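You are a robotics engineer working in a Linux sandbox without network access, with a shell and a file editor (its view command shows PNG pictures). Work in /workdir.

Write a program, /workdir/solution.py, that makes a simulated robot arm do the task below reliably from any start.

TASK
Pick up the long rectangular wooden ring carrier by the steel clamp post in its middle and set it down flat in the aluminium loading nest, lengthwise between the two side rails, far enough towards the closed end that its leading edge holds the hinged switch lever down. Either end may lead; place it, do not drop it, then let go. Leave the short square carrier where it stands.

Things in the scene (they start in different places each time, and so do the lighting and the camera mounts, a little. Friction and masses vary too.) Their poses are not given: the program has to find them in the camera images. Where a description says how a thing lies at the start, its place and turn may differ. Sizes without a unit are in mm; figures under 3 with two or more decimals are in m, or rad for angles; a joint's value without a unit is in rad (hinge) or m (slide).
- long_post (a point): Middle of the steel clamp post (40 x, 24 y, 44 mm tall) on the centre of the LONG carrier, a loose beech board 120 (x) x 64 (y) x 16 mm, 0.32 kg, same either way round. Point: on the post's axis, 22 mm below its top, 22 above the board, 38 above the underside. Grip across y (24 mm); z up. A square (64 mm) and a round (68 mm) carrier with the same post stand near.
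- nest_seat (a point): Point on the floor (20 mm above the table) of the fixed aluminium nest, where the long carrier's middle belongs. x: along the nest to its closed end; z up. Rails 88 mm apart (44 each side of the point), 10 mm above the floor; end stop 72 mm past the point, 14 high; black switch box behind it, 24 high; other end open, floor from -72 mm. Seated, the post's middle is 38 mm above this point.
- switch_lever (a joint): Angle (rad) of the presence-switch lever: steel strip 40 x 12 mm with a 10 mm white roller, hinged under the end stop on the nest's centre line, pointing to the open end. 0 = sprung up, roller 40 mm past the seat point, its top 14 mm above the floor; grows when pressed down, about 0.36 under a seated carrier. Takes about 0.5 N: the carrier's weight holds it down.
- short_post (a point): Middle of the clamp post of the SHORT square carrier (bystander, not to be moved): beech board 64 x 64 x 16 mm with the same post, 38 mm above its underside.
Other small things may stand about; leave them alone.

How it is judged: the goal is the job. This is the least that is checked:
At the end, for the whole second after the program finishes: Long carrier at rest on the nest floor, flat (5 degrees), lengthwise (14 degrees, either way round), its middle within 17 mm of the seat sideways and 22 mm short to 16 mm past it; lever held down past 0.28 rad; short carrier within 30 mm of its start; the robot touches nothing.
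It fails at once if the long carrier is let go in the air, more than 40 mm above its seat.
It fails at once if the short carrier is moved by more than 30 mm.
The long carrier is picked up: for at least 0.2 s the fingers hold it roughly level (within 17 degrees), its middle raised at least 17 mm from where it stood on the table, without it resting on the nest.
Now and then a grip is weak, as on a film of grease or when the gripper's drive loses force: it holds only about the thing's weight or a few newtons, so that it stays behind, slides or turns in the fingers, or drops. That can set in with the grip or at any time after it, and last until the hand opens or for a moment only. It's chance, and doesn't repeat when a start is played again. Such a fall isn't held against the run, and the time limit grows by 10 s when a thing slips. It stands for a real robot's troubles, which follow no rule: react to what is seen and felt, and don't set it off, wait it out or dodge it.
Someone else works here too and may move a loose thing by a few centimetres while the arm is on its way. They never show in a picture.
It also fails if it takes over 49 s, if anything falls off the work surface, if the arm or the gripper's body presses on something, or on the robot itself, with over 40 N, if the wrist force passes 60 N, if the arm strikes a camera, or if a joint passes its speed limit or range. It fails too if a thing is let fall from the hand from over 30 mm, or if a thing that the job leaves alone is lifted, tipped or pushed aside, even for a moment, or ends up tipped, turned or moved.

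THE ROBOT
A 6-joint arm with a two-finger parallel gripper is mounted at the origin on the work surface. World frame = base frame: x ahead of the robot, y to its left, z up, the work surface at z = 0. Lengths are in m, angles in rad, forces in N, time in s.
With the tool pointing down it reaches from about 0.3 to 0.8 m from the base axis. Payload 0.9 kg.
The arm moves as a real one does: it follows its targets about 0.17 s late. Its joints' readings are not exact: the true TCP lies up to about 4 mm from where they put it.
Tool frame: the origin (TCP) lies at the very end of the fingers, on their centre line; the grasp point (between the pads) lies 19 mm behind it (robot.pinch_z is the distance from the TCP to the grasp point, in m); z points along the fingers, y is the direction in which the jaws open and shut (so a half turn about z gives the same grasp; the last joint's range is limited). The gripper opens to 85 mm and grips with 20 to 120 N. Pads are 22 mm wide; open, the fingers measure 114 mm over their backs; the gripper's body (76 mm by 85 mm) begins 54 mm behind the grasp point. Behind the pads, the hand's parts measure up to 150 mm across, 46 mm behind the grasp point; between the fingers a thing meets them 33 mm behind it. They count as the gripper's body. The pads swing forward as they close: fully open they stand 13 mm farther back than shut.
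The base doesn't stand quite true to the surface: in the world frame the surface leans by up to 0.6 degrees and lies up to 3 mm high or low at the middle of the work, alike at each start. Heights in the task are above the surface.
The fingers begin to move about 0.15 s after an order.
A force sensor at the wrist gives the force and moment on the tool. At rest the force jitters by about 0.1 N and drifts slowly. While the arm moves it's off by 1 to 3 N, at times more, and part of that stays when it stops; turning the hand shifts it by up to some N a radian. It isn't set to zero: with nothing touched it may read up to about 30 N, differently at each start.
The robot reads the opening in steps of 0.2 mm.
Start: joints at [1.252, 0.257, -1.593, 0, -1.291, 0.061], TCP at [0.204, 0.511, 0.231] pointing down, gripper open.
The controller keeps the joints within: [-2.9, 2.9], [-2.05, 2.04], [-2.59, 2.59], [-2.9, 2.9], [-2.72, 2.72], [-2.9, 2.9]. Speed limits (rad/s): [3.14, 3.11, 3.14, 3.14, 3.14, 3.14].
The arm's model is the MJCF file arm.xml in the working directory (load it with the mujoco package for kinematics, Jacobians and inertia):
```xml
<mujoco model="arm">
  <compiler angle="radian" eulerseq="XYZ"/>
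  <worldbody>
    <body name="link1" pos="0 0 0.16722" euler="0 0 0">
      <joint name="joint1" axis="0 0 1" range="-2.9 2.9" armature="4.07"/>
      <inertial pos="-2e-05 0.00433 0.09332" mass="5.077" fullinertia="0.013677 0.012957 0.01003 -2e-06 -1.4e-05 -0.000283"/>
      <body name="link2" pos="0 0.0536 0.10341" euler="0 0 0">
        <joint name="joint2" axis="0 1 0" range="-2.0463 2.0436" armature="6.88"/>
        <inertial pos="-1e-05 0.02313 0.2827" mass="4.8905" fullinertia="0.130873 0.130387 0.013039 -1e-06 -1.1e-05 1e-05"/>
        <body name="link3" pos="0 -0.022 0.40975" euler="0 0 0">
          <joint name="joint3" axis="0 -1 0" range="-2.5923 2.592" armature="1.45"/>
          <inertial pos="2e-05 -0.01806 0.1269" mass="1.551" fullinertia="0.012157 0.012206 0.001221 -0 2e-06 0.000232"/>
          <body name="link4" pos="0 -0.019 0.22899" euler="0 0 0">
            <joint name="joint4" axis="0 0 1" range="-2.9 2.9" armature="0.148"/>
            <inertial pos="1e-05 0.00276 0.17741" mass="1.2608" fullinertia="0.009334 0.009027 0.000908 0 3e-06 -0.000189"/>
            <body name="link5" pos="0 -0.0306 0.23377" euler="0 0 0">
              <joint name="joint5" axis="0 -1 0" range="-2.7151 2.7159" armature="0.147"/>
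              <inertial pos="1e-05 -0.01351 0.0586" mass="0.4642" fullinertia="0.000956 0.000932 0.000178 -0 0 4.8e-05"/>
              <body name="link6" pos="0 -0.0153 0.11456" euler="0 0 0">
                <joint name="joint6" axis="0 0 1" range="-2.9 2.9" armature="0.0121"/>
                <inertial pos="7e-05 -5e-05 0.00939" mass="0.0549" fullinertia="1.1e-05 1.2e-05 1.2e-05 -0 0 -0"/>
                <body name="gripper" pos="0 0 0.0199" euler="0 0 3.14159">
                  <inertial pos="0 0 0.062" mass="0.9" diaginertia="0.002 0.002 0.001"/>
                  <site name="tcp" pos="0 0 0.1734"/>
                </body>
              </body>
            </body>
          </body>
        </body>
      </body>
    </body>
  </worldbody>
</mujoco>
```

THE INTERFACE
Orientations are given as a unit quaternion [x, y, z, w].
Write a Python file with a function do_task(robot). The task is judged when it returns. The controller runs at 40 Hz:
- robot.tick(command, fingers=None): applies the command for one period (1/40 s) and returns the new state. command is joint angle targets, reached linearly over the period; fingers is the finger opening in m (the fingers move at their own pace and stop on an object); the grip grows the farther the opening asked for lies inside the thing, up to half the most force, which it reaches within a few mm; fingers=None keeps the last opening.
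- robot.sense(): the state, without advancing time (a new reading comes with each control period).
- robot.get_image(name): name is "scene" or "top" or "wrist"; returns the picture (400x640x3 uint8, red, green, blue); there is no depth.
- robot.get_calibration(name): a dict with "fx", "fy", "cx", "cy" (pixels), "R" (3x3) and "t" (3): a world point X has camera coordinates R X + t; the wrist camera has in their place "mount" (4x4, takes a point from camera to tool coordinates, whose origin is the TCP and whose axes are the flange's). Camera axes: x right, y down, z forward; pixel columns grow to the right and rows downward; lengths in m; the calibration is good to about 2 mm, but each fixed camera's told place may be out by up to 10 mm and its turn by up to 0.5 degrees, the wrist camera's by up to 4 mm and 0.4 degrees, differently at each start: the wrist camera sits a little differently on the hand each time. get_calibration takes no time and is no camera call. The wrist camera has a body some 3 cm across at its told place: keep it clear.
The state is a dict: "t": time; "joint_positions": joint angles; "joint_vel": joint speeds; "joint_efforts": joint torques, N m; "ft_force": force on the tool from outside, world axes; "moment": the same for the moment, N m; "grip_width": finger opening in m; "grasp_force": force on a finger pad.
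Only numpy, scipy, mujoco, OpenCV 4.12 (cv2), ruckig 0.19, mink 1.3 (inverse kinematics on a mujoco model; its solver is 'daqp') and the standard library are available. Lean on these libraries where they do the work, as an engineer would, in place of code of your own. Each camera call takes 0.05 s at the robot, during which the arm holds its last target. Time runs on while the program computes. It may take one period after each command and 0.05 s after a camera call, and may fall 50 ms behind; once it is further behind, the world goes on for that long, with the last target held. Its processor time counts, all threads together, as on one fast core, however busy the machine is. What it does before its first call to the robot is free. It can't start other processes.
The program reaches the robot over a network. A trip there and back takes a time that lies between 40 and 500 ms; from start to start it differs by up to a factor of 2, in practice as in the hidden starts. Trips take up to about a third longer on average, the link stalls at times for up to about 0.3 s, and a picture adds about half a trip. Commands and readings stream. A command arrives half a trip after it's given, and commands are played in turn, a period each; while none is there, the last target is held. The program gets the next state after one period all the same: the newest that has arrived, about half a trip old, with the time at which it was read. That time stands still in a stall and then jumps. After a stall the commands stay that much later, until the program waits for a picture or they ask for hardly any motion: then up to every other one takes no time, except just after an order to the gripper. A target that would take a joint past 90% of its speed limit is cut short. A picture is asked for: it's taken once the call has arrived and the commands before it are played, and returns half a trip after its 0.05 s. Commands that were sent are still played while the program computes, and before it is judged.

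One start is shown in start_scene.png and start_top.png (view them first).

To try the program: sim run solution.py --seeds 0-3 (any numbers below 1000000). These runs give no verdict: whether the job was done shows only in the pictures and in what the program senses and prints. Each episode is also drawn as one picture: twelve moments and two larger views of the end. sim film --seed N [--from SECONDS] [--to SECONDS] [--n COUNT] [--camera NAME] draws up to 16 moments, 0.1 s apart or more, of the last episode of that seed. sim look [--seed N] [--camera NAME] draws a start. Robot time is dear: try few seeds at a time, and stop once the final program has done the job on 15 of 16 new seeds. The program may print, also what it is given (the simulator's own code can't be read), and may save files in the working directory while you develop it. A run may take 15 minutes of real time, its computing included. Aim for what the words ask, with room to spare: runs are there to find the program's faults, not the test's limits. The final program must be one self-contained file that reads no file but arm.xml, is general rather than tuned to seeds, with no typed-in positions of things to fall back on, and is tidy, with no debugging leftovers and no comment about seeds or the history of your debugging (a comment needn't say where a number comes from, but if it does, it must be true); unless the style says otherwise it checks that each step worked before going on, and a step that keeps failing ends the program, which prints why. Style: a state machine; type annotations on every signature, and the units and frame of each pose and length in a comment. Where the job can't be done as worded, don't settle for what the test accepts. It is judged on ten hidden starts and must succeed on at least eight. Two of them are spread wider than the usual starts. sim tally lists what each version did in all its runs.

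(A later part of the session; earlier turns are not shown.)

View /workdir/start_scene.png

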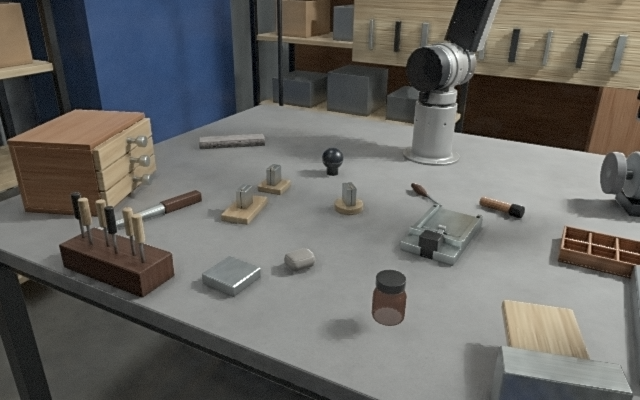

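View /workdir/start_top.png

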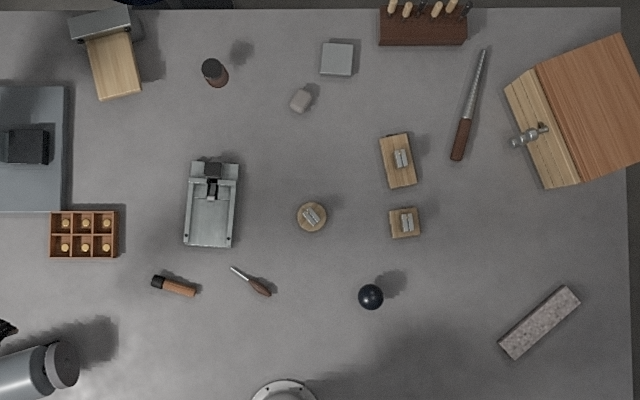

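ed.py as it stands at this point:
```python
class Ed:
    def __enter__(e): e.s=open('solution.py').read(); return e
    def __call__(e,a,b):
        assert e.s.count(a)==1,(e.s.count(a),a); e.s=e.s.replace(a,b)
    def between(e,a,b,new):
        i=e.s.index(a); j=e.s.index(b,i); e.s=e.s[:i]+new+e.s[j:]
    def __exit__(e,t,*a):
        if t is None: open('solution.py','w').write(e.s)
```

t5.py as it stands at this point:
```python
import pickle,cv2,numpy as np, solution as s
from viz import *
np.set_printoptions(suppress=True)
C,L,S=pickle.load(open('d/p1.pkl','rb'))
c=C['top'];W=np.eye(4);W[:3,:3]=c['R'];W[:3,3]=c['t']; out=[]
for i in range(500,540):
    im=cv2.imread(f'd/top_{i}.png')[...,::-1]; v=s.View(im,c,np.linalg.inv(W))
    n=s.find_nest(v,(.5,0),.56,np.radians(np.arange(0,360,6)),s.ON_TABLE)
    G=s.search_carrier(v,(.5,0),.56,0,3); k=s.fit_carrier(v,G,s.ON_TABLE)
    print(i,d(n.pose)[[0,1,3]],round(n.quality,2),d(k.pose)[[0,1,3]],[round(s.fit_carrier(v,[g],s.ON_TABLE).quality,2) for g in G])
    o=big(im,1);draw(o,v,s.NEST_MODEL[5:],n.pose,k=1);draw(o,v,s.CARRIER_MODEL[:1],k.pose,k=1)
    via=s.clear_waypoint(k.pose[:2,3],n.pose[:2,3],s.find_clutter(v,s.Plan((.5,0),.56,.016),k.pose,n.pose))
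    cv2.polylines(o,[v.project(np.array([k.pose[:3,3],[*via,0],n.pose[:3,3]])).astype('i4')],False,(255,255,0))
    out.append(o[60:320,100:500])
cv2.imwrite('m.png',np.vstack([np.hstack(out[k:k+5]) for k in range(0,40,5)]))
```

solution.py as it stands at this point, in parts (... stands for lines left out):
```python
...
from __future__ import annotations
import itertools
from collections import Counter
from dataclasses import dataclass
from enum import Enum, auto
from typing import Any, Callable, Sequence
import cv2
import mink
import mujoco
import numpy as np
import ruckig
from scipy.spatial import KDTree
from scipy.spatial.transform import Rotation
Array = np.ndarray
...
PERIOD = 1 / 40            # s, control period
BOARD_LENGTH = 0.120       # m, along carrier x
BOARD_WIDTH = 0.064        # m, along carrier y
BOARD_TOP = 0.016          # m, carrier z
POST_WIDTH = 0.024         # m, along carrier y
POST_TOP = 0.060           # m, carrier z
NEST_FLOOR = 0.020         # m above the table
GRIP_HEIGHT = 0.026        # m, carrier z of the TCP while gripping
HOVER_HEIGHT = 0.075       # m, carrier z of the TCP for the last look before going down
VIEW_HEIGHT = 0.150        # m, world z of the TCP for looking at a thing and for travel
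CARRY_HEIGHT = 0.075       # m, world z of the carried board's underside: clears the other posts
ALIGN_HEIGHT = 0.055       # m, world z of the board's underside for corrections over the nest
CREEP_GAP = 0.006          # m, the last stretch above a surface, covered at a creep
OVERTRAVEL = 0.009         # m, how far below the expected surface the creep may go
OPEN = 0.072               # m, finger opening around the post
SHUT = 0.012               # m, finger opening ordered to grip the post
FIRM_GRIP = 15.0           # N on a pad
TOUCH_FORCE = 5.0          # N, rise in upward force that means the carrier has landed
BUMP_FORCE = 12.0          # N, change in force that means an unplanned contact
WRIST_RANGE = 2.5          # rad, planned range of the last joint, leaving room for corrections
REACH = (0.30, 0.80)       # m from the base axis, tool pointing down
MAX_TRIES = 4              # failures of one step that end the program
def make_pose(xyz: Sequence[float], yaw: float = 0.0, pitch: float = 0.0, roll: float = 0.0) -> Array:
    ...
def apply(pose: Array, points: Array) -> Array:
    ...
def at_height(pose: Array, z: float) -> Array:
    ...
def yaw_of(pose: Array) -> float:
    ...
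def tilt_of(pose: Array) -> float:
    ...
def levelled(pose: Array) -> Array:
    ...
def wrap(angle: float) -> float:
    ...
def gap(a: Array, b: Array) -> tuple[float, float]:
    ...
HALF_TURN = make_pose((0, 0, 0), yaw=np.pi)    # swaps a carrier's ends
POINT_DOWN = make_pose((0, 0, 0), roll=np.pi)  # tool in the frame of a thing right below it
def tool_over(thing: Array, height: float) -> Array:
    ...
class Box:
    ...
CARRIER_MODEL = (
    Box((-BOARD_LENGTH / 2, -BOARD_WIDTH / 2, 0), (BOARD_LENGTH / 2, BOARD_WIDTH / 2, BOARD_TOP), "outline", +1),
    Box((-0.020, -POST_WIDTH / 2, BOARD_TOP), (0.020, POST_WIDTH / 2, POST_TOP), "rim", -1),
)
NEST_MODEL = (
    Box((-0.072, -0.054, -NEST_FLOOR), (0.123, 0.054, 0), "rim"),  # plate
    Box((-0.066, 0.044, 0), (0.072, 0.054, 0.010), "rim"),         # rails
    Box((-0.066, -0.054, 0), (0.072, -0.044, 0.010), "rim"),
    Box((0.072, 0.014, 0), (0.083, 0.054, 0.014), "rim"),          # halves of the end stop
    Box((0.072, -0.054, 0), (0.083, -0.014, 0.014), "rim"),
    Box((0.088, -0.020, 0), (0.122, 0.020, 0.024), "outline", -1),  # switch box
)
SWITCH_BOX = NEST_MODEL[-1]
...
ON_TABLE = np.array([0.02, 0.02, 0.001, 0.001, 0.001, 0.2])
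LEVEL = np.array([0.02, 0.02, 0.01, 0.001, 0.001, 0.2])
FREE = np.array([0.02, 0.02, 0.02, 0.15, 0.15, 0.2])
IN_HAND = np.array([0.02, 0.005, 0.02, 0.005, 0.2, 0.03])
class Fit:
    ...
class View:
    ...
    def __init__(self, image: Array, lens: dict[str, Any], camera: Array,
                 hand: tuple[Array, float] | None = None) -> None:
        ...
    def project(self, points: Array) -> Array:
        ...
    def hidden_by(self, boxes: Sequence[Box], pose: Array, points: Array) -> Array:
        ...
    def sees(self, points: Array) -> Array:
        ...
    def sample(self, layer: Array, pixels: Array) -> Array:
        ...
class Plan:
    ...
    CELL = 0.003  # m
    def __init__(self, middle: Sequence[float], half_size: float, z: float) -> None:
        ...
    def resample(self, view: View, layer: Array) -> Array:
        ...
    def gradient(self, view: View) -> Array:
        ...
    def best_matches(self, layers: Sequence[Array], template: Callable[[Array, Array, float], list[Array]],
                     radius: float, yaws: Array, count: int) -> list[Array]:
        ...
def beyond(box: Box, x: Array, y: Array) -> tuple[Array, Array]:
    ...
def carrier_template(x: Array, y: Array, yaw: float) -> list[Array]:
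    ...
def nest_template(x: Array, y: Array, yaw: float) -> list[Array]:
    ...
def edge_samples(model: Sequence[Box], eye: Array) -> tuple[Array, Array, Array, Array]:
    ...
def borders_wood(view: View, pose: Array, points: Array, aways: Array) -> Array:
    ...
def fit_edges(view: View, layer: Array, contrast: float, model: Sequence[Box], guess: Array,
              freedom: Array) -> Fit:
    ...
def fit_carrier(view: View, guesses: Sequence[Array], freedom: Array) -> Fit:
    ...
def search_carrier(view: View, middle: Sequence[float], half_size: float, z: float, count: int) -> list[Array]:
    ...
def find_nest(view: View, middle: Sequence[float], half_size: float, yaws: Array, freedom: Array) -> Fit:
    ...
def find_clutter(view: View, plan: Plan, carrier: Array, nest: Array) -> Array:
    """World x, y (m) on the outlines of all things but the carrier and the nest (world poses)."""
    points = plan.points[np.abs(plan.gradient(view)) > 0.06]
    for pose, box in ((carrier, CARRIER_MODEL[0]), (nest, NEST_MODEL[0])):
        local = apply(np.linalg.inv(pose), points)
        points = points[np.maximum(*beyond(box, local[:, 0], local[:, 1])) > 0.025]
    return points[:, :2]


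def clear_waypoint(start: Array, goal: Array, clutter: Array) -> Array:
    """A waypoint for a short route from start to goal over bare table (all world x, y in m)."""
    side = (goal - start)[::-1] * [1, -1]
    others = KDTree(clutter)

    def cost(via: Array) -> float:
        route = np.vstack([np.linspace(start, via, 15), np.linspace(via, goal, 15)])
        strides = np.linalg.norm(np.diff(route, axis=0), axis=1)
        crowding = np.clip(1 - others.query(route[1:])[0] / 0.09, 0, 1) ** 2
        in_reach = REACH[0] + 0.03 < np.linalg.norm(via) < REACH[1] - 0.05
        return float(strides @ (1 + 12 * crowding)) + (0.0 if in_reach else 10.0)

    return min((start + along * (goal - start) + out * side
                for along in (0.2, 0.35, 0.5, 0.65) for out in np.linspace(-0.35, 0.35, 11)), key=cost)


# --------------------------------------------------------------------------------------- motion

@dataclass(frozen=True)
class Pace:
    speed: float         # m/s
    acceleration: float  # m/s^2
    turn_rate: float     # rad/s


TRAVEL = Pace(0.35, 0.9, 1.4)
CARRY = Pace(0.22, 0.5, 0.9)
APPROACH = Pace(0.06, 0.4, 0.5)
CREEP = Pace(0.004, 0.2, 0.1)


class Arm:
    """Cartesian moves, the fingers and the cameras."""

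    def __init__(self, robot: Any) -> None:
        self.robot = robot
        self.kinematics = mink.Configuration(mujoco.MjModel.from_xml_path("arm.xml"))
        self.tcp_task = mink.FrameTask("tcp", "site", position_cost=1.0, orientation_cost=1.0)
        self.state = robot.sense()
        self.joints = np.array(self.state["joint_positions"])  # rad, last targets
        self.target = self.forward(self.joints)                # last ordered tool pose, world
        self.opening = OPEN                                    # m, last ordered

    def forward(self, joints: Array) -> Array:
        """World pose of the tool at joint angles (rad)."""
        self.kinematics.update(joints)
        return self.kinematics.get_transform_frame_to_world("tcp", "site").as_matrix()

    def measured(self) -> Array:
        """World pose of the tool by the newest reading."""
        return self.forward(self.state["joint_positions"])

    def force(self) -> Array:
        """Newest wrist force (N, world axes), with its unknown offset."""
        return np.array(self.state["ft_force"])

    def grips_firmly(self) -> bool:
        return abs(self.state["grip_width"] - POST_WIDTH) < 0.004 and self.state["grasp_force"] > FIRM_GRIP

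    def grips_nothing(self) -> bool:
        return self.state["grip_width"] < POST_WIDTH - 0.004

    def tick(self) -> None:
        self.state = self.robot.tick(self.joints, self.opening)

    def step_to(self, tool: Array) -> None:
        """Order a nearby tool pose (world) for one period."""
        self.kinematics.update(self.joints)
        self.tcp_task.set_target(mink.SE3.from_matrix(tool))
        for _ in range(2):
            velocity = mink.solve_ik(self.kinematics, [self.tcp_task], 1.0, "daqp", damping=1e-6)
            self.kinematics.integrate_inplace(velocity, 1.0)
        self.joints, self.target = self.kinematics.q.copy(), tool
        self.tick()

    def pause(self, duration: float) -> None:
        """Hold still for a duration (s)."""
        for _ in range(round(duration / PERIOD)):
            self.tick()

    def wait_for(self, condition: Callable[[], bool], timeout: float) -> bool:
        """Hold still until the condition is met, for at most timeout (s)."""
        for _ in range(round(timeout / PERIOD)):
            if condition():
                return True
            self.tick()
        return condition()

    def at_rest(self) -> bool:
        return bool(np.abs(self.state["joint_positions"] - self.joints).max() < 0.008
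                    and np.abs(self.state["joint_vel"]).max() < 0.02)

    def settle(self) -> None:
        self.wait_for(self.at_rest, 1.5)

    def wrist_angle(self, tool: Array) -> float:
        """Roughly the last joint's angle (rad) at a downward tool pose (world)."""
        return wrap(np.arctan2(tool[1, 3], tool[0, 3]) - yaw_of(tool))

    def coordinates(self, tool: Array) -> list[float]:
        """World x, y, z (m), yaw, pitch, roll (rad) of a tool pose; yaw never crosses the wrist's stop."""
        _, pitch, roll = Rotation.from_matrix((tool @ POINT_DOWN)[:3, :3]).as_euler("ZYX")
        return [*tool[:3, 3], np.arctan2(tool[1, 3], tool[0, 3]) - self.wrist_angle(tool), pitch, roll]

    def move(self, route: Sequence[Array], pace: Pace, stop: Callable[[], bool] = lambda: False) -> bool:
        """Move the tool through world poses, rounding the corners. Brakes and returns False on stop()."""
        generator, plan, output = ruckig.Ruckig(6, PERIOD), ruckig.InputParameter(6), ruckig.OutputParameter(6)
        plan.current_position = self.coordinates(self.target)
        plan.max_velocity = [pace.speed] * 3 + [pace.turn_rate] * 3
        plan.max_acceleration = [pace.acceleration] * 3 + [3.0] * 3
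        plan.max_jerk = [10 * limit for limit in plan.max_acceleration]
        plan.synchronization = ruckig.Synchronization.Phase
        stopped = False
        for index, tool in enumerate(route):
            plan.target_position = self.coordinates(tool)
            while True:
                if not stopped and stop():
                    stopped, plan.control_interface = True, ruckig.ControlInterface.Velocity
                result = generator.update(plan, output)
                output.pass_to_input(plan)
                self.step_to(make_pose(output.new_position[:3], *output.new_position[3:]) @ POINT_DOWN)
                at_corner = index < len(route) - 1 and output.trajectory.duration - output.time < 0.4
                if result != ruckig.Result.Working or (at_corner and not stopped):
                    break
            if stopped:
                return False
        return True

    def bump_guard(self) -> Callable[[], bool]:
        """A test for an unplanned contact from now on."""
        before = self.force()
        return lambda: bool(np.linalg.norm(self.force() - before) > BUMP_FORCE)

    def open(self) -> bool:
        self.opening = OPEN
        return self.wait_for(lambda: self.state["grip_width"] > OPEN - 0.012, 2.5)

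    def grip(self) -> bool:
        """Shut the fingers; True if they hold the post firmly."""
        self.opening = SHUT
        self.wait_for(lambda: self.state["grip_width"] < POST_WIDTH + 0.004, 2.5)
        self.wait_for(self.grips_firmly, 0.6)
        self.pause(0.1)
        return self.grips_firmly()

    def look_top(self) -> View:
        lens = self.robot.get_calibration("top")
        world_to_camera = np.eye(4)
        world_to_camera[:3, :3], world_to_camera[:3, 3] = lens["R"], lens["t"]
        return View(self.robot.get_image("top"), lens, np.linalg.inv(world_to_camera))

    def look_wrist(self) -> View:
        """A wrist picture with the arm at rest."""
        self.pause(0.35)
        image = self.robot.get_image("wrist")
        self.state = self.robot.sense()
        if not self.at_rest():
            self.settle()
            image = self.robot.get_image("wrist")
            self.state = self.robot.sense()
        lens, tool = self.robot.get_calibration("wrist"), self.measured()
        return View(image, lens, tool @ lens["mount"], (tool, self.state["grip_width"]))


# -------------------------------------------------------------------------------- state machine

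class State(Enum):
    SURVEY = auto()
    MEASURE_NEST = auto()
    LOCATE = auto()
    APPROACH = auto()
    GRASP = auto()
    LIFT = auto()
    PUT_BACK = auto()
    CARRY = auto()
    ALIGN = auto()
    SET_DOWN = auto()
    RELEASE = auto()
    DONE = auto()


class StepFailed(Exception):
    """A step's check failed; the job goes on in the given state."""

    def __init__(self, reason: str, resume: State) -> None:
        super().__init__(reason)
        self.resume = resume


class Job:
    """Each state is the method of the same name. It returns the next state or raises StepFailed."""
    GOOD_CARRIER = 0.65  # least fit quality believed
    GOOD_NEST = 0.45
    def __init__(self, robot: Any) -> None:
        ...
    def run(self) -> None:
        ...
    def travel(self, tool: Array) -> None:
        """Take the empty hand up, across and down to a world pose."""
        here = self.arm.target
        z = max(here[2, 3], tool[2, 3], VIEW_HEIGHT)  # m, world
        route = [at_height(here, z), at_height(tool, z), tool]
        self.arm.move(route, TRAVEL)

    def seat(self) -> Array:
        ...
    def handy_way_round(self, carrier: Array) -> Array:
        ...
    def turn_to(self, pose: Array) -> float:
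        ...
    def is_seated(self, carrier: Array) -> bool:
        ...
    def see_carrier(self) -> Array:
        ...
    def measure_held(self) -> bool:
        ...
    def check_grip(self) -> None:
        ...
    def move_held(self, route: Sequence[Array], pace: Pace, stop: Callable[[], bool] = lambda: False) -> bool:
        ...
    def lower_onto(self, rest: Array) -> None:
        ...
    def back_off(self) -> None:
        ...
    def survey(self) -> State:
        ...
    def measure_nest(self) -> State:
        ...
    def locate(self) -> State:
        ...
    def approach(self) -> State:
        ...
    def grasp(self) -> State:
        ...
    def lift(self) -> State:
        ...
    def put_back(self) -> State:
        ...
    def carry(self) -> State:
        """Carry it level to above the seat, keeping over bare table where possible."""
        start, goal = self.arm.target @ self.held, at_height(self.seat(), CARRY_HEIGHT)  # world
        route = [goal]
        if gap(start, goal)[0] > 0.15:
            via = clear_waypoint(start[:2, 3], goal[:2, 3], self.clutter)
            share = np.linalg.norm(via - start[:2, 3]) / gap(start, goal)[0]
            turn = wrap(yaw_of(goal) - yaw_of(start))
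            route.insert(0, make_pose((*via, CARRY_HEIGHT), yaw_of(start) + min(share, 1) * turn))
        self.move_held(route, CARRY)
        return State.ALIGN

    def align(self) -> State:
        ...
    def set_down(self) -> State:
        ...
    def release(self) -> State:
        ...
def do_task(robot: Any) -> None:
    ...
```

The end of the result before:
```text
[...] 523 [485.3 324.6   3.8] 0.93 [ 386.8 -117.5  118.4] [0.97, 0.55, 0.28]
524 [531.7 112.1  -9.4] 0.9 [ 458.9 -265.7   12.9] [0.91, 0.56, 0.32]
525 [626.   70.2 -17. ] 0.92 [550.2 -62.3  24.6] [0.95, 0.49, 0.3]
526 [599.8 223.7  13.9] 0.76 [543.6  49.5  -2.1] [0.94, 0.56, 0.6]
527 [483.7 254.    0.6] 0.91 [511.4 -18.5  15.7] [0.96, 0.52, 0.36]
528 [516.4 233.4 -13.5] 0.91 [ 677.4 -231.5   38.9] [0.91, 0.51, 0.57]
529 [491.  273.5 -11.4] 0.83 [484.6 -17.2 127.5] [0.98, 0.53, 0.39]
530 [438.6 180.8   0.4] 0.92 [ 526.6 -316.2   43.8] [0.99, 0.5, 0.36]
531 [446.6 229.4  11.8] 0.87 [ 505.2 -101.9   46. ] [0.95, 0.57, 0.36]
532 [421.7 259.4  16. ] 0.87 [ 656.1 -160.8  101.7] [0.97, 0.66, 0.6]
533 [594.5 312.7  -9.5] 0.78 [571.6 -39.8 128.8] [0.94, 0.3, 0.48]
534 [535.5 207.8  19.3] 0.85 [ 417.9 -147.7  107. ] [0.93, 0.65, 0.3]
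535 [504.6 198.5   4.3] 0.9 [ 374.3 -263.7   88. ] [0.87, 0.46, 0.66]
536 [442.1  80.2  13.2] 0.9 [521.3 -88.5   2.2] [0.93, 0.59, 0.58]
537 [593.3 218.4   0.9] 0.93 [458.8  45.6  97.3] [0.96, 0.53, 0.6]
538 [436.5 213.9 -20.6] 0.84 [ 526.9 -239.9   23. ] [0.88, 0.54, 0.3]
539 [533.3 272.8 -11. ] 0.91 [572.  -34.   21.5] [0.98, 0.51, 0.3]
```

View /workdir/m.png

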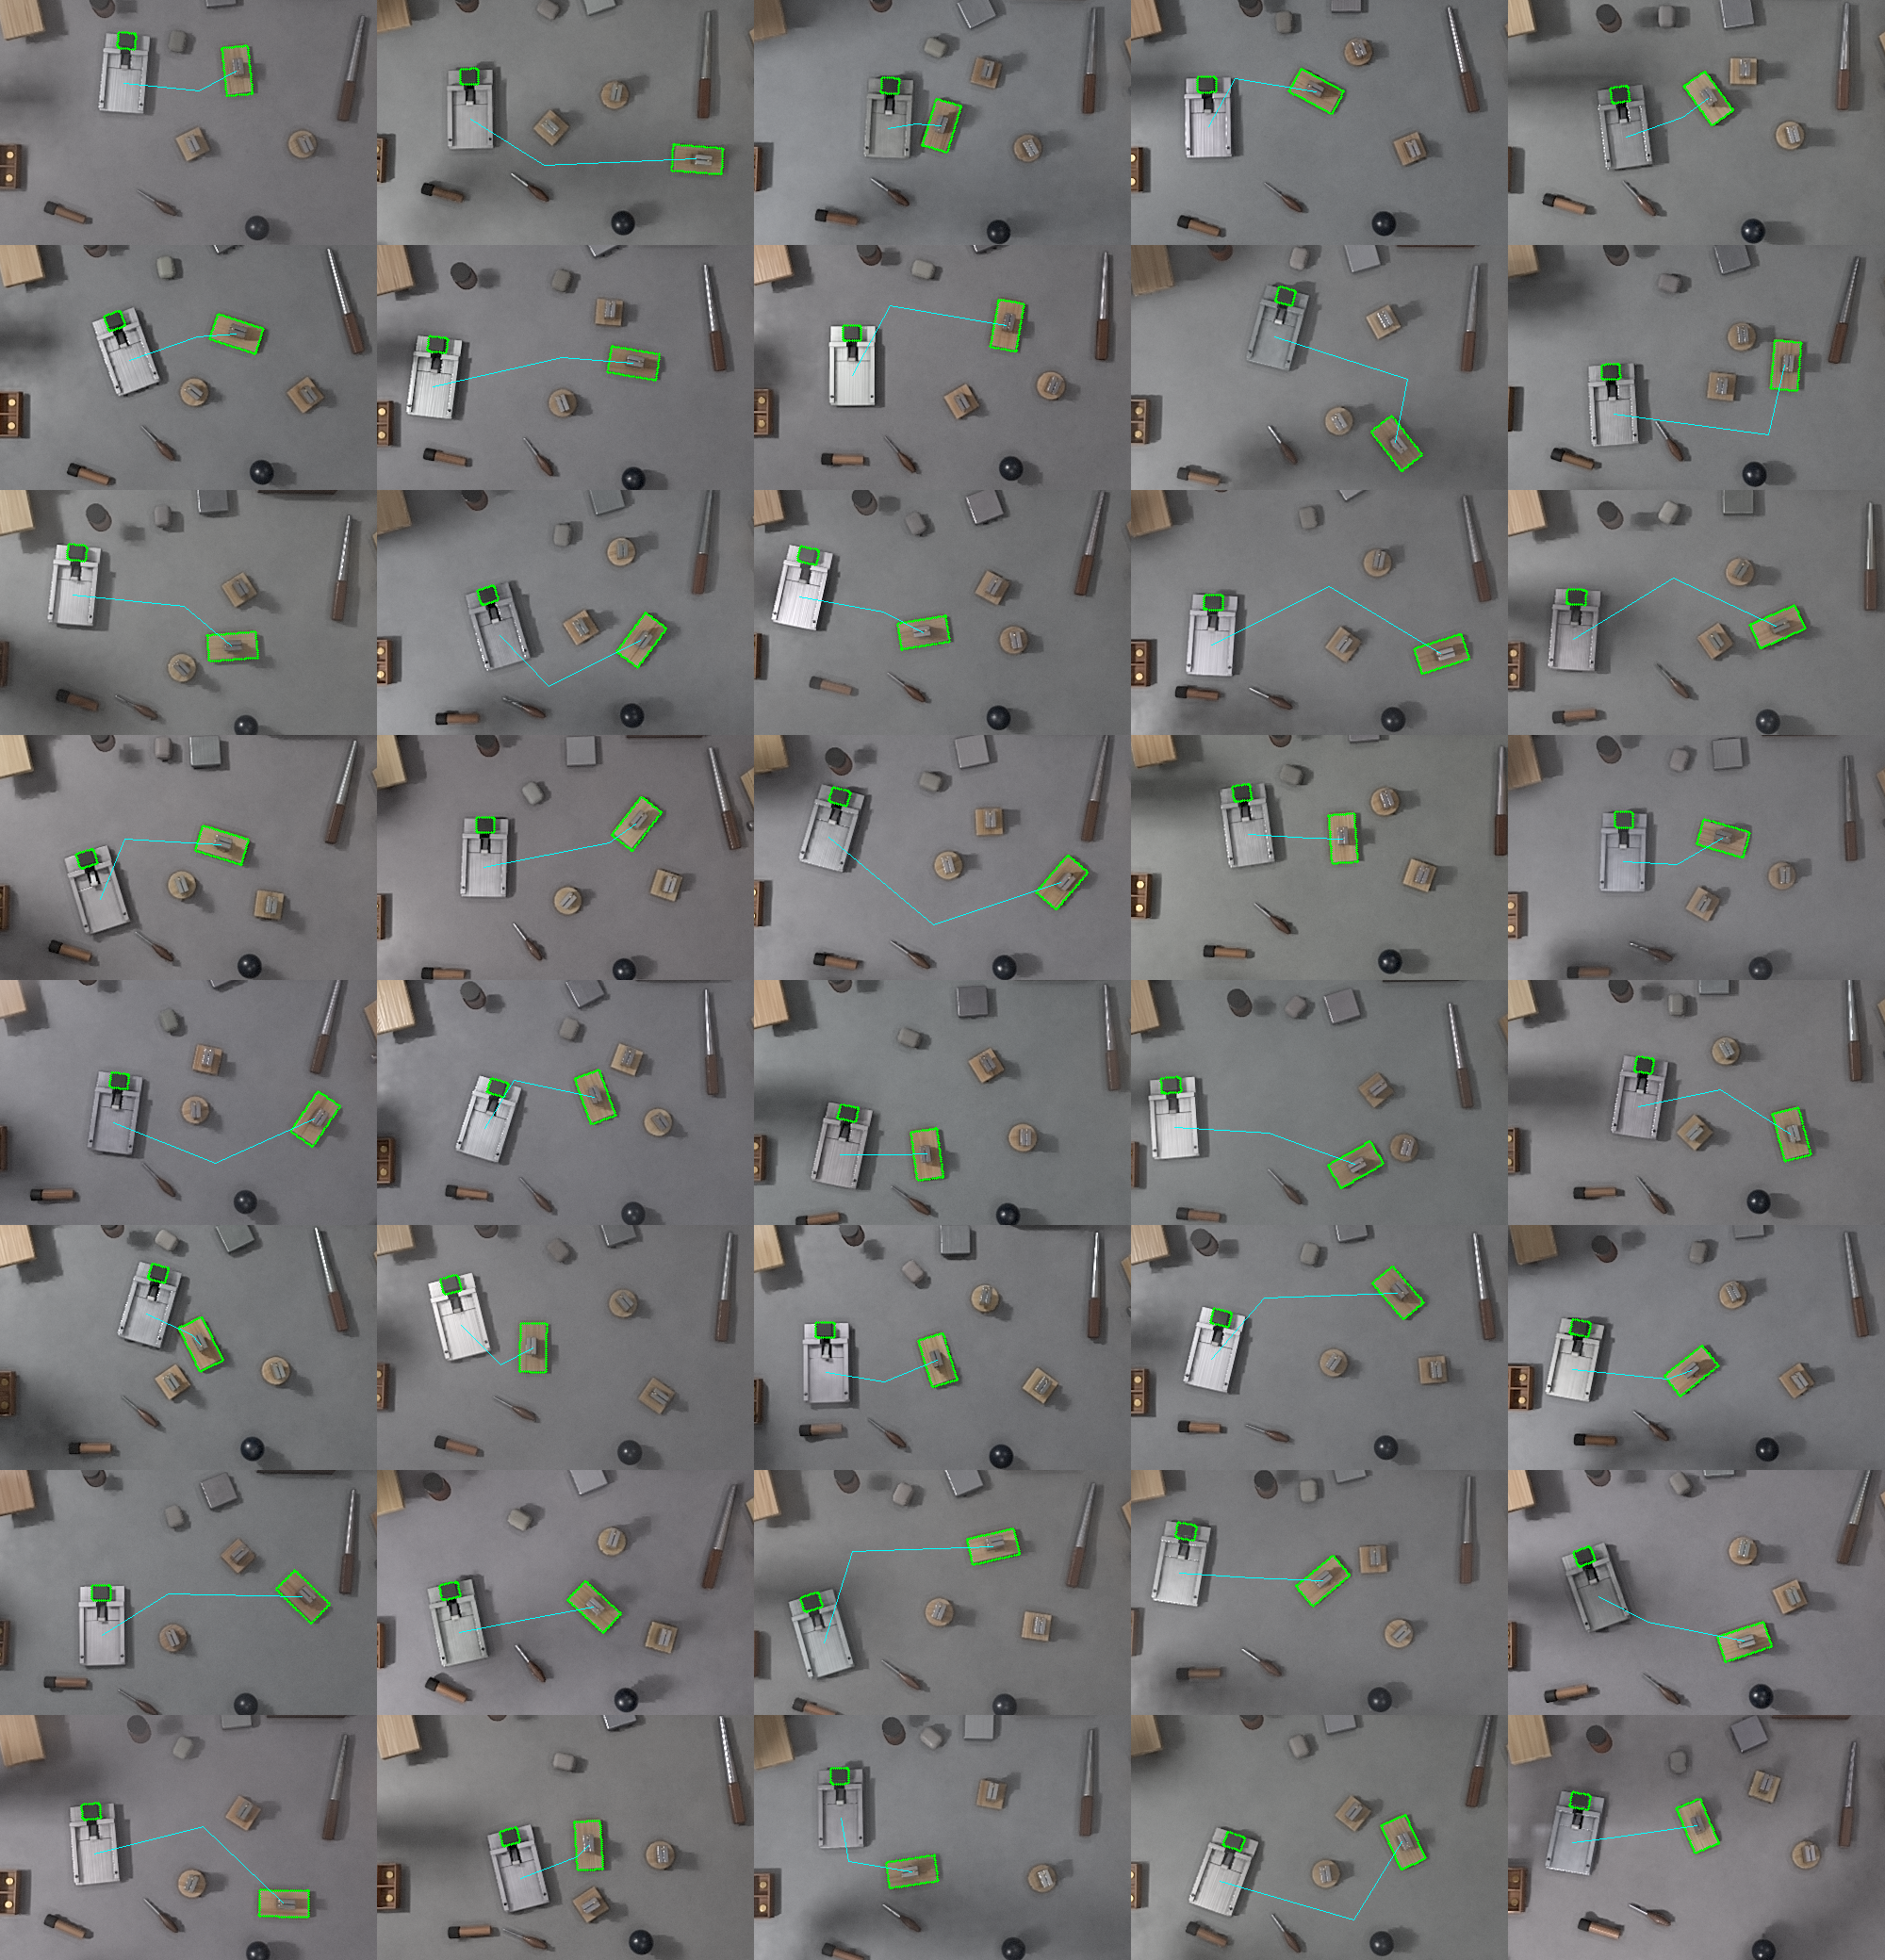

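```bash
cd /workdir; python - <<'E'
from ed import Ed
with Ed() as r:
    r("GOOD_CARRIER = 0.65 ","GOOD_CARRIER = 0.73 ")
    r('''    """World x, y (m) on the outlines of all things but the carrier and the nest (world poses)."""''',
      '''    """World x, y (m) on the outlines of the switch box and of the things around the carrier and
    the nest (world poses)."""''')
    r('''> 0.025]
    return points[:, :2]''','''> 0.035]
    corners = np.array(list(itertools.product(*zip(SWITCH_BOX.low, SWITCH_BOX.high))))  # m, nest frame
    return np.vstack([points, apply(nest, corners)])[:, :2]''')
    r('''            turn = wrap(yaw_of(goal) - yaw_of(start))
            route.insert(0, make_pose((*via, CARRY_HEIGHT), yaw_of(start) + min(share, 1) * turn))
''','''            yaw = np.interp(share, (0, 1), (self.arm.heading(start), self.arm.heading(goal)))
            route.insert(0, make_pose((*via, CARRY_HEIGHT), yaw))
''')
    r.between("    def coordinates","    def move(",'''    def heading(self, tool: Array) -> float:
        """World yaw (rad) of a tool pose, unwrapped so that turning to it never crosses the wrist's stop."""
        return float(np.arctan2(tool[1, 3], tool[0, 3])) - self.wrist_angle(tool)

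    def coordinates(self, tool: Array) -> list[float]:
        """World x, y, z (m), yaw, pitch and roll (rad) of a tool pose; no pitch or roll is straight down."""
        _, pitch, roll = Rotation.from_matrix((tool @ POINT_DOWN)[:3, :3]).as_euler("ZYX")
        return [*tool[:3, 3], self.heading(tool), pitch, roll]

''')
    r('''        route = [at_height(here, z), at_height(tool, z), tool]
        self.arm.move(route, TRAVEL)''','''        self.arm.move([at_height(here, z), at_height(tool, z), tool], TRAVEL)''')
E
python t5.py | wc -l; sed -n '/^class Arm/,$p' solution.py; sim run solution.py --seeds 100-103
```

```text
40
class Arm:
    """Cartesian moves, the fingers and the cameras."""

    def __init__(self, robot: Any) -> None:
        self.robot = robot
        self.kinematics = mink.Configuration(mujoco.MjModel.from_xml_path("arm.xml"))
        self.tcp_task = mink.FrameTask("tcp", "site", position_cost=1.0, orientation_cost=1.0)
        self.state = robot.sense()
        self.joints = np.array(self.state["joint_positions"])  # rad, last targets
        self.target = self.forward(self.joints)                # last ordered tool pose, world
        self.opening = OPEN                                    # m, last ordered

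    def forward(self, joints: Array) -> Array:
        """World pose of the tool at joint angles (rad)."""
        self.kinematics.update(joints)
        return self.kinematics.get_transform_frame_to_world("tcp", "site").as_matrix()

    def measured(self) -> Array:
        """World pose of the tool by the newest reading."""
        return self.forward(self.state["joint_positions"])

    def force(self) -> Array:
        """Newest wrist force (N, world axes), with its unknown offset."""
        return np.array(self.state["ft_force"])

    def grips_firmly(self) -> bool:
        return abs(self.state["grip_width"] - POST_WIDTH) < 0.004 and self.state["grasp_force"] > FIRM_GRIP

    def grips_nothing(self) -> bool:
        return self.state["grip_width"] < POST_WIDTH - 0.004

    def tick(self) -> None:
        self.state = self.robot.tick(self.joints, self.opening)

    def step_to(self, tool: Array) -> None:
        """Order a nearby tool pose (world) for one period."""
        self.kinematics.update(self.joints)
        self.tcp_task.set_target(mink.SE3.from_matrix(tool))
        for _ in range(2):
            velocity = mink.solve_ik(self.kinematics, [self.tcp_task], 1.0, "daqp", damping=1e-6)
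            self.kinematics.integrate_inplace(velocity, 1.0)
        self.joints, self.target = self.kinematics.q.copy(), tool
        self.tick()

    def pause(self, duration: float) -> None:
        """Hold still for a duration (s)."""
        for _ in range(round(duration / PERIOD)):
            self.tick()

    def wait_for(self, condition: Callable[[], bool], timeout: float) -> bool:
        """Hold still until the condition is met, for at most timeout (s)."""
        for _ in range(round(timeout / PERIOD)):
            if condition():
                return True
            self.tick()
        return condition()

    def at_rest(self) -> bool:
        return bool(np.abs(self.state["joint_positions"] - self.joints).max() < 0.008
                    and np.abs(self.state["joint_vel"]).max() < 0.02)

    def settle(self) -> None:
        self.wait_for(self.at_rest, 1.5)

    def wrist_angle(self, tool: Array) -> float:
        """Roughly the last joint's angle (rad) at a downward tool pose (world)."""
        return wrap(np.arctan2(tool[1, 3], tool[0, 3]) - yaw_of(tool))

    def heading(self, tool: Array) -> float:
        """World yaw (rad) of a tool pose, unwrapped so that turning to it never crosses the wrist's stop."""
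        return float(np.arctan2(tool[1, 3], tool[0, 3])) - self.wrist_angle(tool)

    def coordinates(self, tool: Array) -> list[float]:
        """World x, y, z (m), yaw, pitch and roll (rad) of a tool pose; no pitch or roll is straight down."""
        _, pitch, roll = Rotation.from_matrix((tool @ POINT_DOWN)[:3, :3]).as_euler("ZYX")
        return [*tool[:3, 3], self.heading(tool), pitch, roll]

    def move(self, route: Sequence[Array], pace: Pace, stop: Callable[[], bool] = lambda: False) -> bool:
        """Move the tool through world poses, rounding the corners. Brakes and returns False on stop()."""
        generator, plan, output = ruckig.Ruckig(6, PERIOD), ruckig.InputParameter(6), ruckig.OutputParameter(6)
        plan.current_position = self.coordinates(self.target)
        plan.max_velocity = [pace.speed] * 3 + [pace.turn_rate] * 3
        plan.max_acceleration = [pace.acceleration] * 3 + [3.0] * 3
        plan.max_jerk = [10 * limit for limit in plan.max_acceleration]
        plan.synchronization = ruckig.Synchronization.Phase
        stopped = False
        for index, tool in enumerate(route):
            plan.target_position = self.coordinates(tool)
            while True:
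                if not stopped and stop():
                    stopped, plan.control_interface = True, ruckig.ControlInterface.Velocity
                result = generator.update(plan, output)
                output.pass_to_input(plan)
                self.step_to(make_pose(output.new_position[:3], *output.new_position[3:]) @ POINT_DOWN)
                at_corner = index < len(route) - 1 and output.trajectory.duration - output.time < 0.4
                if result != ruckig.Result.Working or (at_corner and not stopped):
                    break
            if stopped:
                return False
        return True

    def bump_guard(self) -> Callable[[], bool]:
        """A test for an unplanned contact from now on."""
        before = self.force()
        return lambda: bool(np.linalg.norm(self.force() - before) > BUMP_FORCE)

    def open(self) -> bool:
        self.opening = OPEN
        return self.wait_for(lambda: self.state["grip_width"] > OPEN - 0.012, 2.5)

    def grip(self) -> bool:
        """Shut the fingers; True if they hold the post firmly."""
        self.opening = SHUT
        self.wait_for(lambda: self.state["grip_width"] < POST_WIDTH + 0.004, 2.5)
        self.wait_for(self.grips_firmly, 0.6)
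        self.pause(0.1)
        return self.grips_firmly()

    def look_top(self) -> View:
        lens = self.robot.get_calibration("top")
        world_to_camera = np.eye(4)
        world_to_camera[:3, :3], world_to_camera[:3, 3] = lens["R"], lens["t"]
        return View(self.robot.get_image("top"), lens, np.linalg.inv(world_to_camera))

    def look_wrist(self) -> View:
        """A wrist picture with the arm at rest."""
        self.pause(0.35)
        image = self.robot.get_image("wrist")
        self.state = self.robot.sense()
        if not self.at_rest():
            self.settle()
            image = self.robot.get_image("wrist")
            self.state = self.robot.sense()
        lens, tool = self.robot.get_calibration("wrist"), self.measured()
        return View(image, lens, tool @ lens["mount"], (tool, self.state["grip_width"]))


# -------------------------------------------------------------------------------- state machine

class State(Enum):
    SURVEY = auto()
    MEASURE_NEST = auto()
    LOCATE = auto()
    APPROACH = auto()
    GRASP = auto()
    LIFT = auto()
    PUT_BACK = auto()
    CARRY = auto()
    ALIGN = auto()
    SET_DOWN = auto()
    RELEASE = auto()
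    DONE = auto()


class StepFailed(Exception):
    """A step's check failed; the job goes on in the given state."""

    def __init__(self, reason: str, resume: State) -> None:
        super().__init__(reason)
        self.resume = resume


class Job:
    """Each state is the method of the same name. It returns the next state or raises StepFailed."""
    GOOD_CARRIER = 0.73  # least fit quality believed
    GOOD_NEST = 0.45

    def __init__(self, robot: Any) -> None:
        self.arm = Arm(robot)
        self.parked = self.arm.target      # tool in the world, out of the top camera's way
        self.carrier = np.eye(4)           # carrier in the world, as last seen lying
        self.held = np.eye(4)              # carrier in the tool frame, as last seen
        self.nest = np.eye(4)              # nest in the world
        self.nest_measured = False
        self.clutter = np.empty((0, 2))    # m, world x, y of other things

    def run(self) -> None:
        state, failures = State.SURVEY, Counter()
        while state is not State.DONE:
            try:
                state = getattr(self, state.name.lower())()
            except StepFailed as failure:
                failures[state] += 1
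                print(f"{self.arm.state['t']:.1f} s, {state.name}: {failure}")
                if failures[state] >= MAX_TRIES:
                    print(f"Giving up: {state.name} failed {MAX_TRIES} times.")
                    return
                state = failure.resume
        print(f"{self.arm.state['t']:.1f} s: the long carrier is seated in the nest.")

    # Helpers

    def travel(self, tool: Array) -> None:
        """Take the empty hand up, across and down to a world pose."""
        here = self.arm.target
        z = max(here[2, 3], tool[2, 3], VIEW_HEIGHT)  # m, world
        self.arm.move([at_height(here, z), at_height(tool, z), tool], TRAVEL)

    def seat(self) -> Array:
        """World pose for the carrier in the nest, the way round that suits the wrist."""
        return min((self.nest, self.nest @ HALF_TURN), key=lambda pose: abs(self.arm.wrist_angle(pose)))

    def handy_way_round(self, carrier: Array) -> Array:
        """The carrier's world pose with its ends named so that the wrist turns little and its
        camera keeps to the nest's side, away from the things around the work area."""
        inwards = self.nest[:2, 3] - carrier[:2, 3]  # m, world
        inwards = inwards / max(np.linalg.norm(inwards), 0.3)
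        usable = [pose for pose in (carrier, carrier @ HALF_TURN) if abs(self.arm.wrist_angle(pose)) < WRIST_RANGE]
        return min(usable, key=lambda pose: self.turn_to(pose) - 0.8 * pose[:2, 0] @ inwards)

    def turn_to(self, pose: Array) -> float:
        """How far (rad) the hand's heading is from that of a world pose."""
        return abs(wrap(yaw_of(pose) - yaw_of(self.arm.target)))

    def is_seated(self, carrier: Array) -> bool:
        """Whether a carrier (world pose) lies flat between the rails and well over the lever's roller."""
        local = np.linalg.inv(self.nest) @ carrier  # nest frame
        x, y, z = local[:3, 3]
        return bool(abs(x) < 0.012 and abs(y) < 0.012 and abs(z) < 0.008
                    and abs(local[1, 0]) < np.sin(np.radians(8)) and tilt_of(local) < np.radians(4))

    def see_carrier(self) -> Array:
        """World pose of the loose carrier in a new wrist picture; it may have moved or be leaning."""
        view = self.arm.look_wrist()
        fit = fit_carrier(view, [self.carrier], FREE)
        if fit.quality < 0.88:
            rough = [pose for z in (0.0, NEST_FLOOR + 0.005)
                     for pose in search_carrier(view, self.carrier[:2, 3], 0.18, z, 1)]
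            leans = [(0, 0), (0.2, 0), (-0.2, 0), (0, 0.25), (0, -0.25)]  # rad, pitch and roll
            again = fit_carrier(view, [pose @ make_pose((0, 0, 0), 0, *lean) for lean in leans for pose in rough], FREE)
            fit = max(fit, again, key=lambda option: option.quality)
        if fit.quality < self.GOOD_CARRIER:
            raise StepFailed("the wrist camera does not see the long carrier upright", State.SURVEY)
        if tilt_of(fit.pose) < np.radians(3):
            fit.pose = levelled(fit.pose)
        return min((fit.pose, fit.pose @ HALF_TURN), key=self.turn_to)

    def measure_held(self) -> bool:
        """Update how the carrier sits in the fingers from a new wrist picture; False if that is unclear."""
        view = self.arm.look_wrist()
        self.check_grip()
        tool = self.arm.measured()
        pivot = make_pose((0, 0, -self.arm.robot.pinch_z))  # grasp point, tool frame
        slips = [pivot @ make_pose((0, 0, slide), pitch=turn) @ np.linalg.inv(pivot)
                 for turn in (0, 0.2, -0.2, 0.4, -0.4) for slide in (0, 0.012, 0.024, -0.012)]  # rad, m
        fit = fit_carrier(view, [tool @ slip @ self.held for slip in slips], IN_HAND)
        if fit.quality >= self.GOOD_CARRIER:
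            self.held = np.linalg.inv(tool) @ fit.pose
        return fit.quality >= self.GOOD_CARRIER

    def check_grip(self) -> None:
        """If the fingers have lost the post, open them and have the carrier looked for again."""
        if self.arm.grips_nothing():
            self.arm.opening = OPEN
            self.carrier = at_height(levelled(self.arm.measured() @ self.held), 0.0)
            raise StepFailed("the carrier slipped out of the fingers", State.LOCATE)

    def move_held(self, route: Sequence[Array], pace: Pace, stop: Callable[[], bool] = lambda: False) -> bool:
        """Move the held carrier through world poses; False if stop() cut the move short."""
        tools = [pose @ np.linalg.inv(self.held) for pose in route]  # world
        arrived = self.arm.move(tools, pace, lambda: self.arm.grips_nothing() or stop())
        self.check_grip()
        return arrived

    def lower_onto(self, rest: Array) -> None:
        """Lower the held carrier towards a world pose until something bears it."""
        z = rest[2, 3]  # m, world
        if self.move_held([at_height(rest, z + CREEP_GAP)], APPROACH, self.arm.bump_guard()):
            self.arm.settle()
            hanging = self.arm.force()[2]
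            if self.move_held([at_height(rest, z - OVERTRAVEL)], CREEP,
                              lambda: self.arm.force()[2] - hanging > TOUCH_FORCE):
                return
        # The orders ran ahead of the readings: go back to where the contact was felt.
        self.arm.move([at_height(self.arm.target, self.arm.measured()[2, 3])], APPROACH)

    def back_off(self) -> None:
        """Draw the open hand back along the fingers, clear of the post."""
        self.arm.move([self.arm.target @ make_pose((0, 0, GRIP_HEIGHT - HOVER_HEIGHT))], CARRY)

    # States

    def survey(self) -> State:
        """Find the carrier, the nest and the other things in the top camera's picture."""
        if gap(self.arm.target, self.parked)[0] > 0.01:
            self.travel(self.parked)
            self.arm.settle()
        view = self.arm.look_top()
        middle, half_size = (0.5, 0.0), 0.56  # m, world: a square over the arm's reach
        if not self.nest_measured:
            nest = find_nest(view, middle, half_size, np.radians(np.arange(0, 360, 6)), ON_TABLE)
            if nest.quality < self.GOOD_NEST:
                raise StepFailed("the top camera does not see the nest", State.SURVEY)
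            self.nest = nest.pose
        carrier = fit_carrier(view, search_carrier(view, middle, half_size, 0.0, 3), ON_TABLE)
        if carrier.quality < self.GOOD_CARRIER or np.linalg.norm(carrier.pose[:2, 3]) > REACH[1]:
            raise StepFailed("the top camera does not see the long carrier within reach", State.SURVEY)
        self.carrier = carrier.pose
        self.clutter = find_clutter(view, Plan(middle, half_size, BOARD_TOP), self.carrier, self.nest)
        return State.LOCATE if self.nest_measured else State.MEASURE_NEST

    def measure_nest(self) -> State:
        """Measure the nest with the wrist camera, the hand turned as it will be for placing."""
        over_plate = make_pose(apply(self.nest, np.array([0.025, 0, 0])), yaw_of(self.seat()))  # world
        self.travel(at_height(over_plate, VIEW_HEIGHT) @ POINT_DOWN)
        yaws = yaw_of(self.nest) + np.radians(np.arange(-9, 10, 3))
        nest = find_nest(self.arm.look_wrist(), self.nest[:2, 3], 0.16, yaws, LEVEL)
        if nest.quality < self.GOOD_NEST or gap(nest.pose, self.nest)[0] > 0.04:
            raise StepFailed("the wrist camera does not confirm the nest", State.SURVEY)
        self.nest, self.nest_measured = levelled(nest.pose), True
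        return State.LOCATE

    def locate(self) -> State:
        """Look for the carrier from well above where it is thought to be."""
        self.travel(at_height(levelled(self.handy_way_round(self.carrier)), VIEW_HEIGHT) @ POINT_DOWN)
        self.carrier = self.see_carrier()
        return State.APPROACH

    def approach(self) -> State:
        """Bring the open fingers just above the post, and see that it is still right under them."""
        self.arm.move([tool_over(self.carrier, HOVER_HEIGHT)], TRAVEL)
        expected, self.carrier = self.carrier, self.see_carrier()
        distance, angle = gap(expected, self.carrier)
        if distance > 0.008 or angle > 0.12:
            raise StepFailed("the carrier has moved", State.APPROACH)
        return State.GRASP

    def grasp(self) -> State:
        """Go down around the post, check that it stands between the pads, and grip it."""
        clear = self.arm.move([tool_over(self.carrier, GRIP_HEIGHT)], APPROACH, self.arm.bump_guard())
        if not clear:
            self.back_off()
            raise StepFailed("the fingers bumped into something", State.LOCATE)
        fit = fit_carrier(self.arm.look_wrist(), [self.carrier], FREE)
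        if fit.quality < self.GOOD_CARRIER or gap(fit.pose, self.carrier)[0] > 0.006:
            self.back_off()
            raise StepFailed("the post is not between the pads", State.LOCATE)
        self.held = np.linalg.inv(self.arm.measured()) @ self.carrier
        if not self.arm.grip():
            self.arm.open()
            self.back_off()
            raise StepFailed("no firm grip on the post", State.APPROACH)
        return State.LIFT

    def lift(self) -> State:
        """Lift straight up, and see that the carrier came along without sliding or turning."""
        self.move_held([at_height(self.carrier, CARRY_HEIGHT)], CARRY)
        gripped = self.held
        seen = self.measure_held()
        distance, angle = gap(gripped, self.held)
        if not self.arm.grips_firmly() or distance > 0.012 or angle > 0.2:
            raise StepFailed("the grip is not holding the carrier", State.PUT_BACK)
        if not seen:
            raise StepFailed("cannot make out the carrier in the hand", State.PUT_BACK)
        return State.CARRY

    def put_back(self) -> State:
        """Stand the carrier back where it was picked up, to grip it afresh."""
        self.lower_onto(self.carrier)
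        if not self.arm.open():
            raise StepFailed("the fingers do not open", State.PUT_BACK)
        self.back_off()
        return State.APPROACH

    def carry(self) -> State:
        """Carry it level to above the seat, keeping over bare table where possible."""
        start, goal = self.arm.target @ self.held, at_height(self.seat(), CARRY_HEIGHT)  # world
        route = [goal]
        if gap(start, goal)[0] > 0.15:
            via = clear_waypoint(start[:2, 3], goal[:2, 3], self.clutter)
            share = np.linalg.norm(via - start[:2, 3]) / gap(start, goal)[0]
            yaw = np.interp(share, (0, 1), (self.arm.heading(start), self.arm.heading(goal)))
            route.insert(0, make_pose((*via, CARRY_HEIGHT), yaw))
        self.move_held(route, CARRY)
        return State.ALIGN

    def align(self) -> State:
        """See how the carrier now sits in the hand, and bring it level over the seat."""
        before = self.held
        if not self.measure_held():
            print("Cannot make out the carrier in the hand; lowering it by feel.")
        distance, angle = gap(before, self.held)
        if distance > 0.003 or angle > 0.05:
            self.move_held([at_height(self.seat(), ALIGN_HEIGHT)], APPROACH, self.arm.bump_guard())
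        return State.SET_DOWN

    def set_down(self) -> State:
        """Lower it onto the nest floor, and see that it is seated before letting go."""
        self.lower_onto(self.seat())
        self.measure_held()
        self.carrier = self.arm.measured() @ self.held
        if not self.is_seated(self.carrier):
            self.move_held([at_height(self.carrier, ALIGN_HEIGHT)], APPROACH)
            raise StepFailed("the carrier is not flat on the seat", State.ALIGN)
        return State.RELEASE

    def release(self) -> State:
        """Let go, draw back, and see that the carrier has stayed seated."""
        if not self.arm.open():
            raise StepFailed("the fingers do not open", State.RELEASE)
        self.arm.move([self.arm.target @ make_pose((0, 0, -0.075))], CARRY)
        self.carrier = self.see_carrier()
        if not self.is_seated(self.carrier):
            raise StepFailed("the carrier did not stay seated", State.APPROACH)
        return State.DONE


def do_task(robot: Any) -> None:
    Job(robot).run()
seed 100: ran (28.98 s, 0.49 s of it while the program computed)
  peaks (forces smoothed over 0.04 s; joint_speed as a share of its limit): {'wrist_N': 23.18, 'joint_speed': 0.48}
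  printed:
    17.0 s, SET_DOWN: the carrier is not flat on the seat
    20.4 s, SET_DOWN: the carrier is not flat on the seat
    24.1 s, SET_DOWN: the carrier is not flat on the seat
    27.6 s, SET_DOWN: the carrier is not flat on the seat
    Giving up: SET_DOWN failed 4 times.
seed 101: ran (21.16 s, 0.52 s of it while the program computed)
  peaks (forces smoothed over 0.04 s; joint_speed as a share of its limit): {'wrist_N': 13.25, 'joint_speed': 0.6}
  printed:
    19.8 s: the long carrier is seated in the nest.
seed 102: ran (22.07 s, 0.87 s of it while the program computed)
  peaks (forces smoothed over 0.04 s; joint_speed as a share of its limit): {'wrist_N': 12.48, 'joint_speed': 0.58}; upsets: ['long was moved 26 mm at 4.1 s']
  printed:
    20.7 s: the long carrier is seated in the nest.
seed 103: ran (19.88 s, 0.67 s of it while the program computed)
  peaks (forces smoothed over 0.04 s; joint_speed as a share of its limit): {'wrist_N': 23.0, 'joint_speed': 0.59}; upsets: ['long was moved 18 mm at 2.9 s']
  printed:
    18.6 s: the long carrier is seated in the nest.
seed 100 drawn, picture: /workdir/pics/film_15_100.png
seed 101 drawn, picture: /workdir/pics/film_15_101.png
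seed 102 drawn, picture: /workdir/pics/film_15_102.png
seed 103 drawn, picture: /workdir/pics/film_15_103.png
4 run
```

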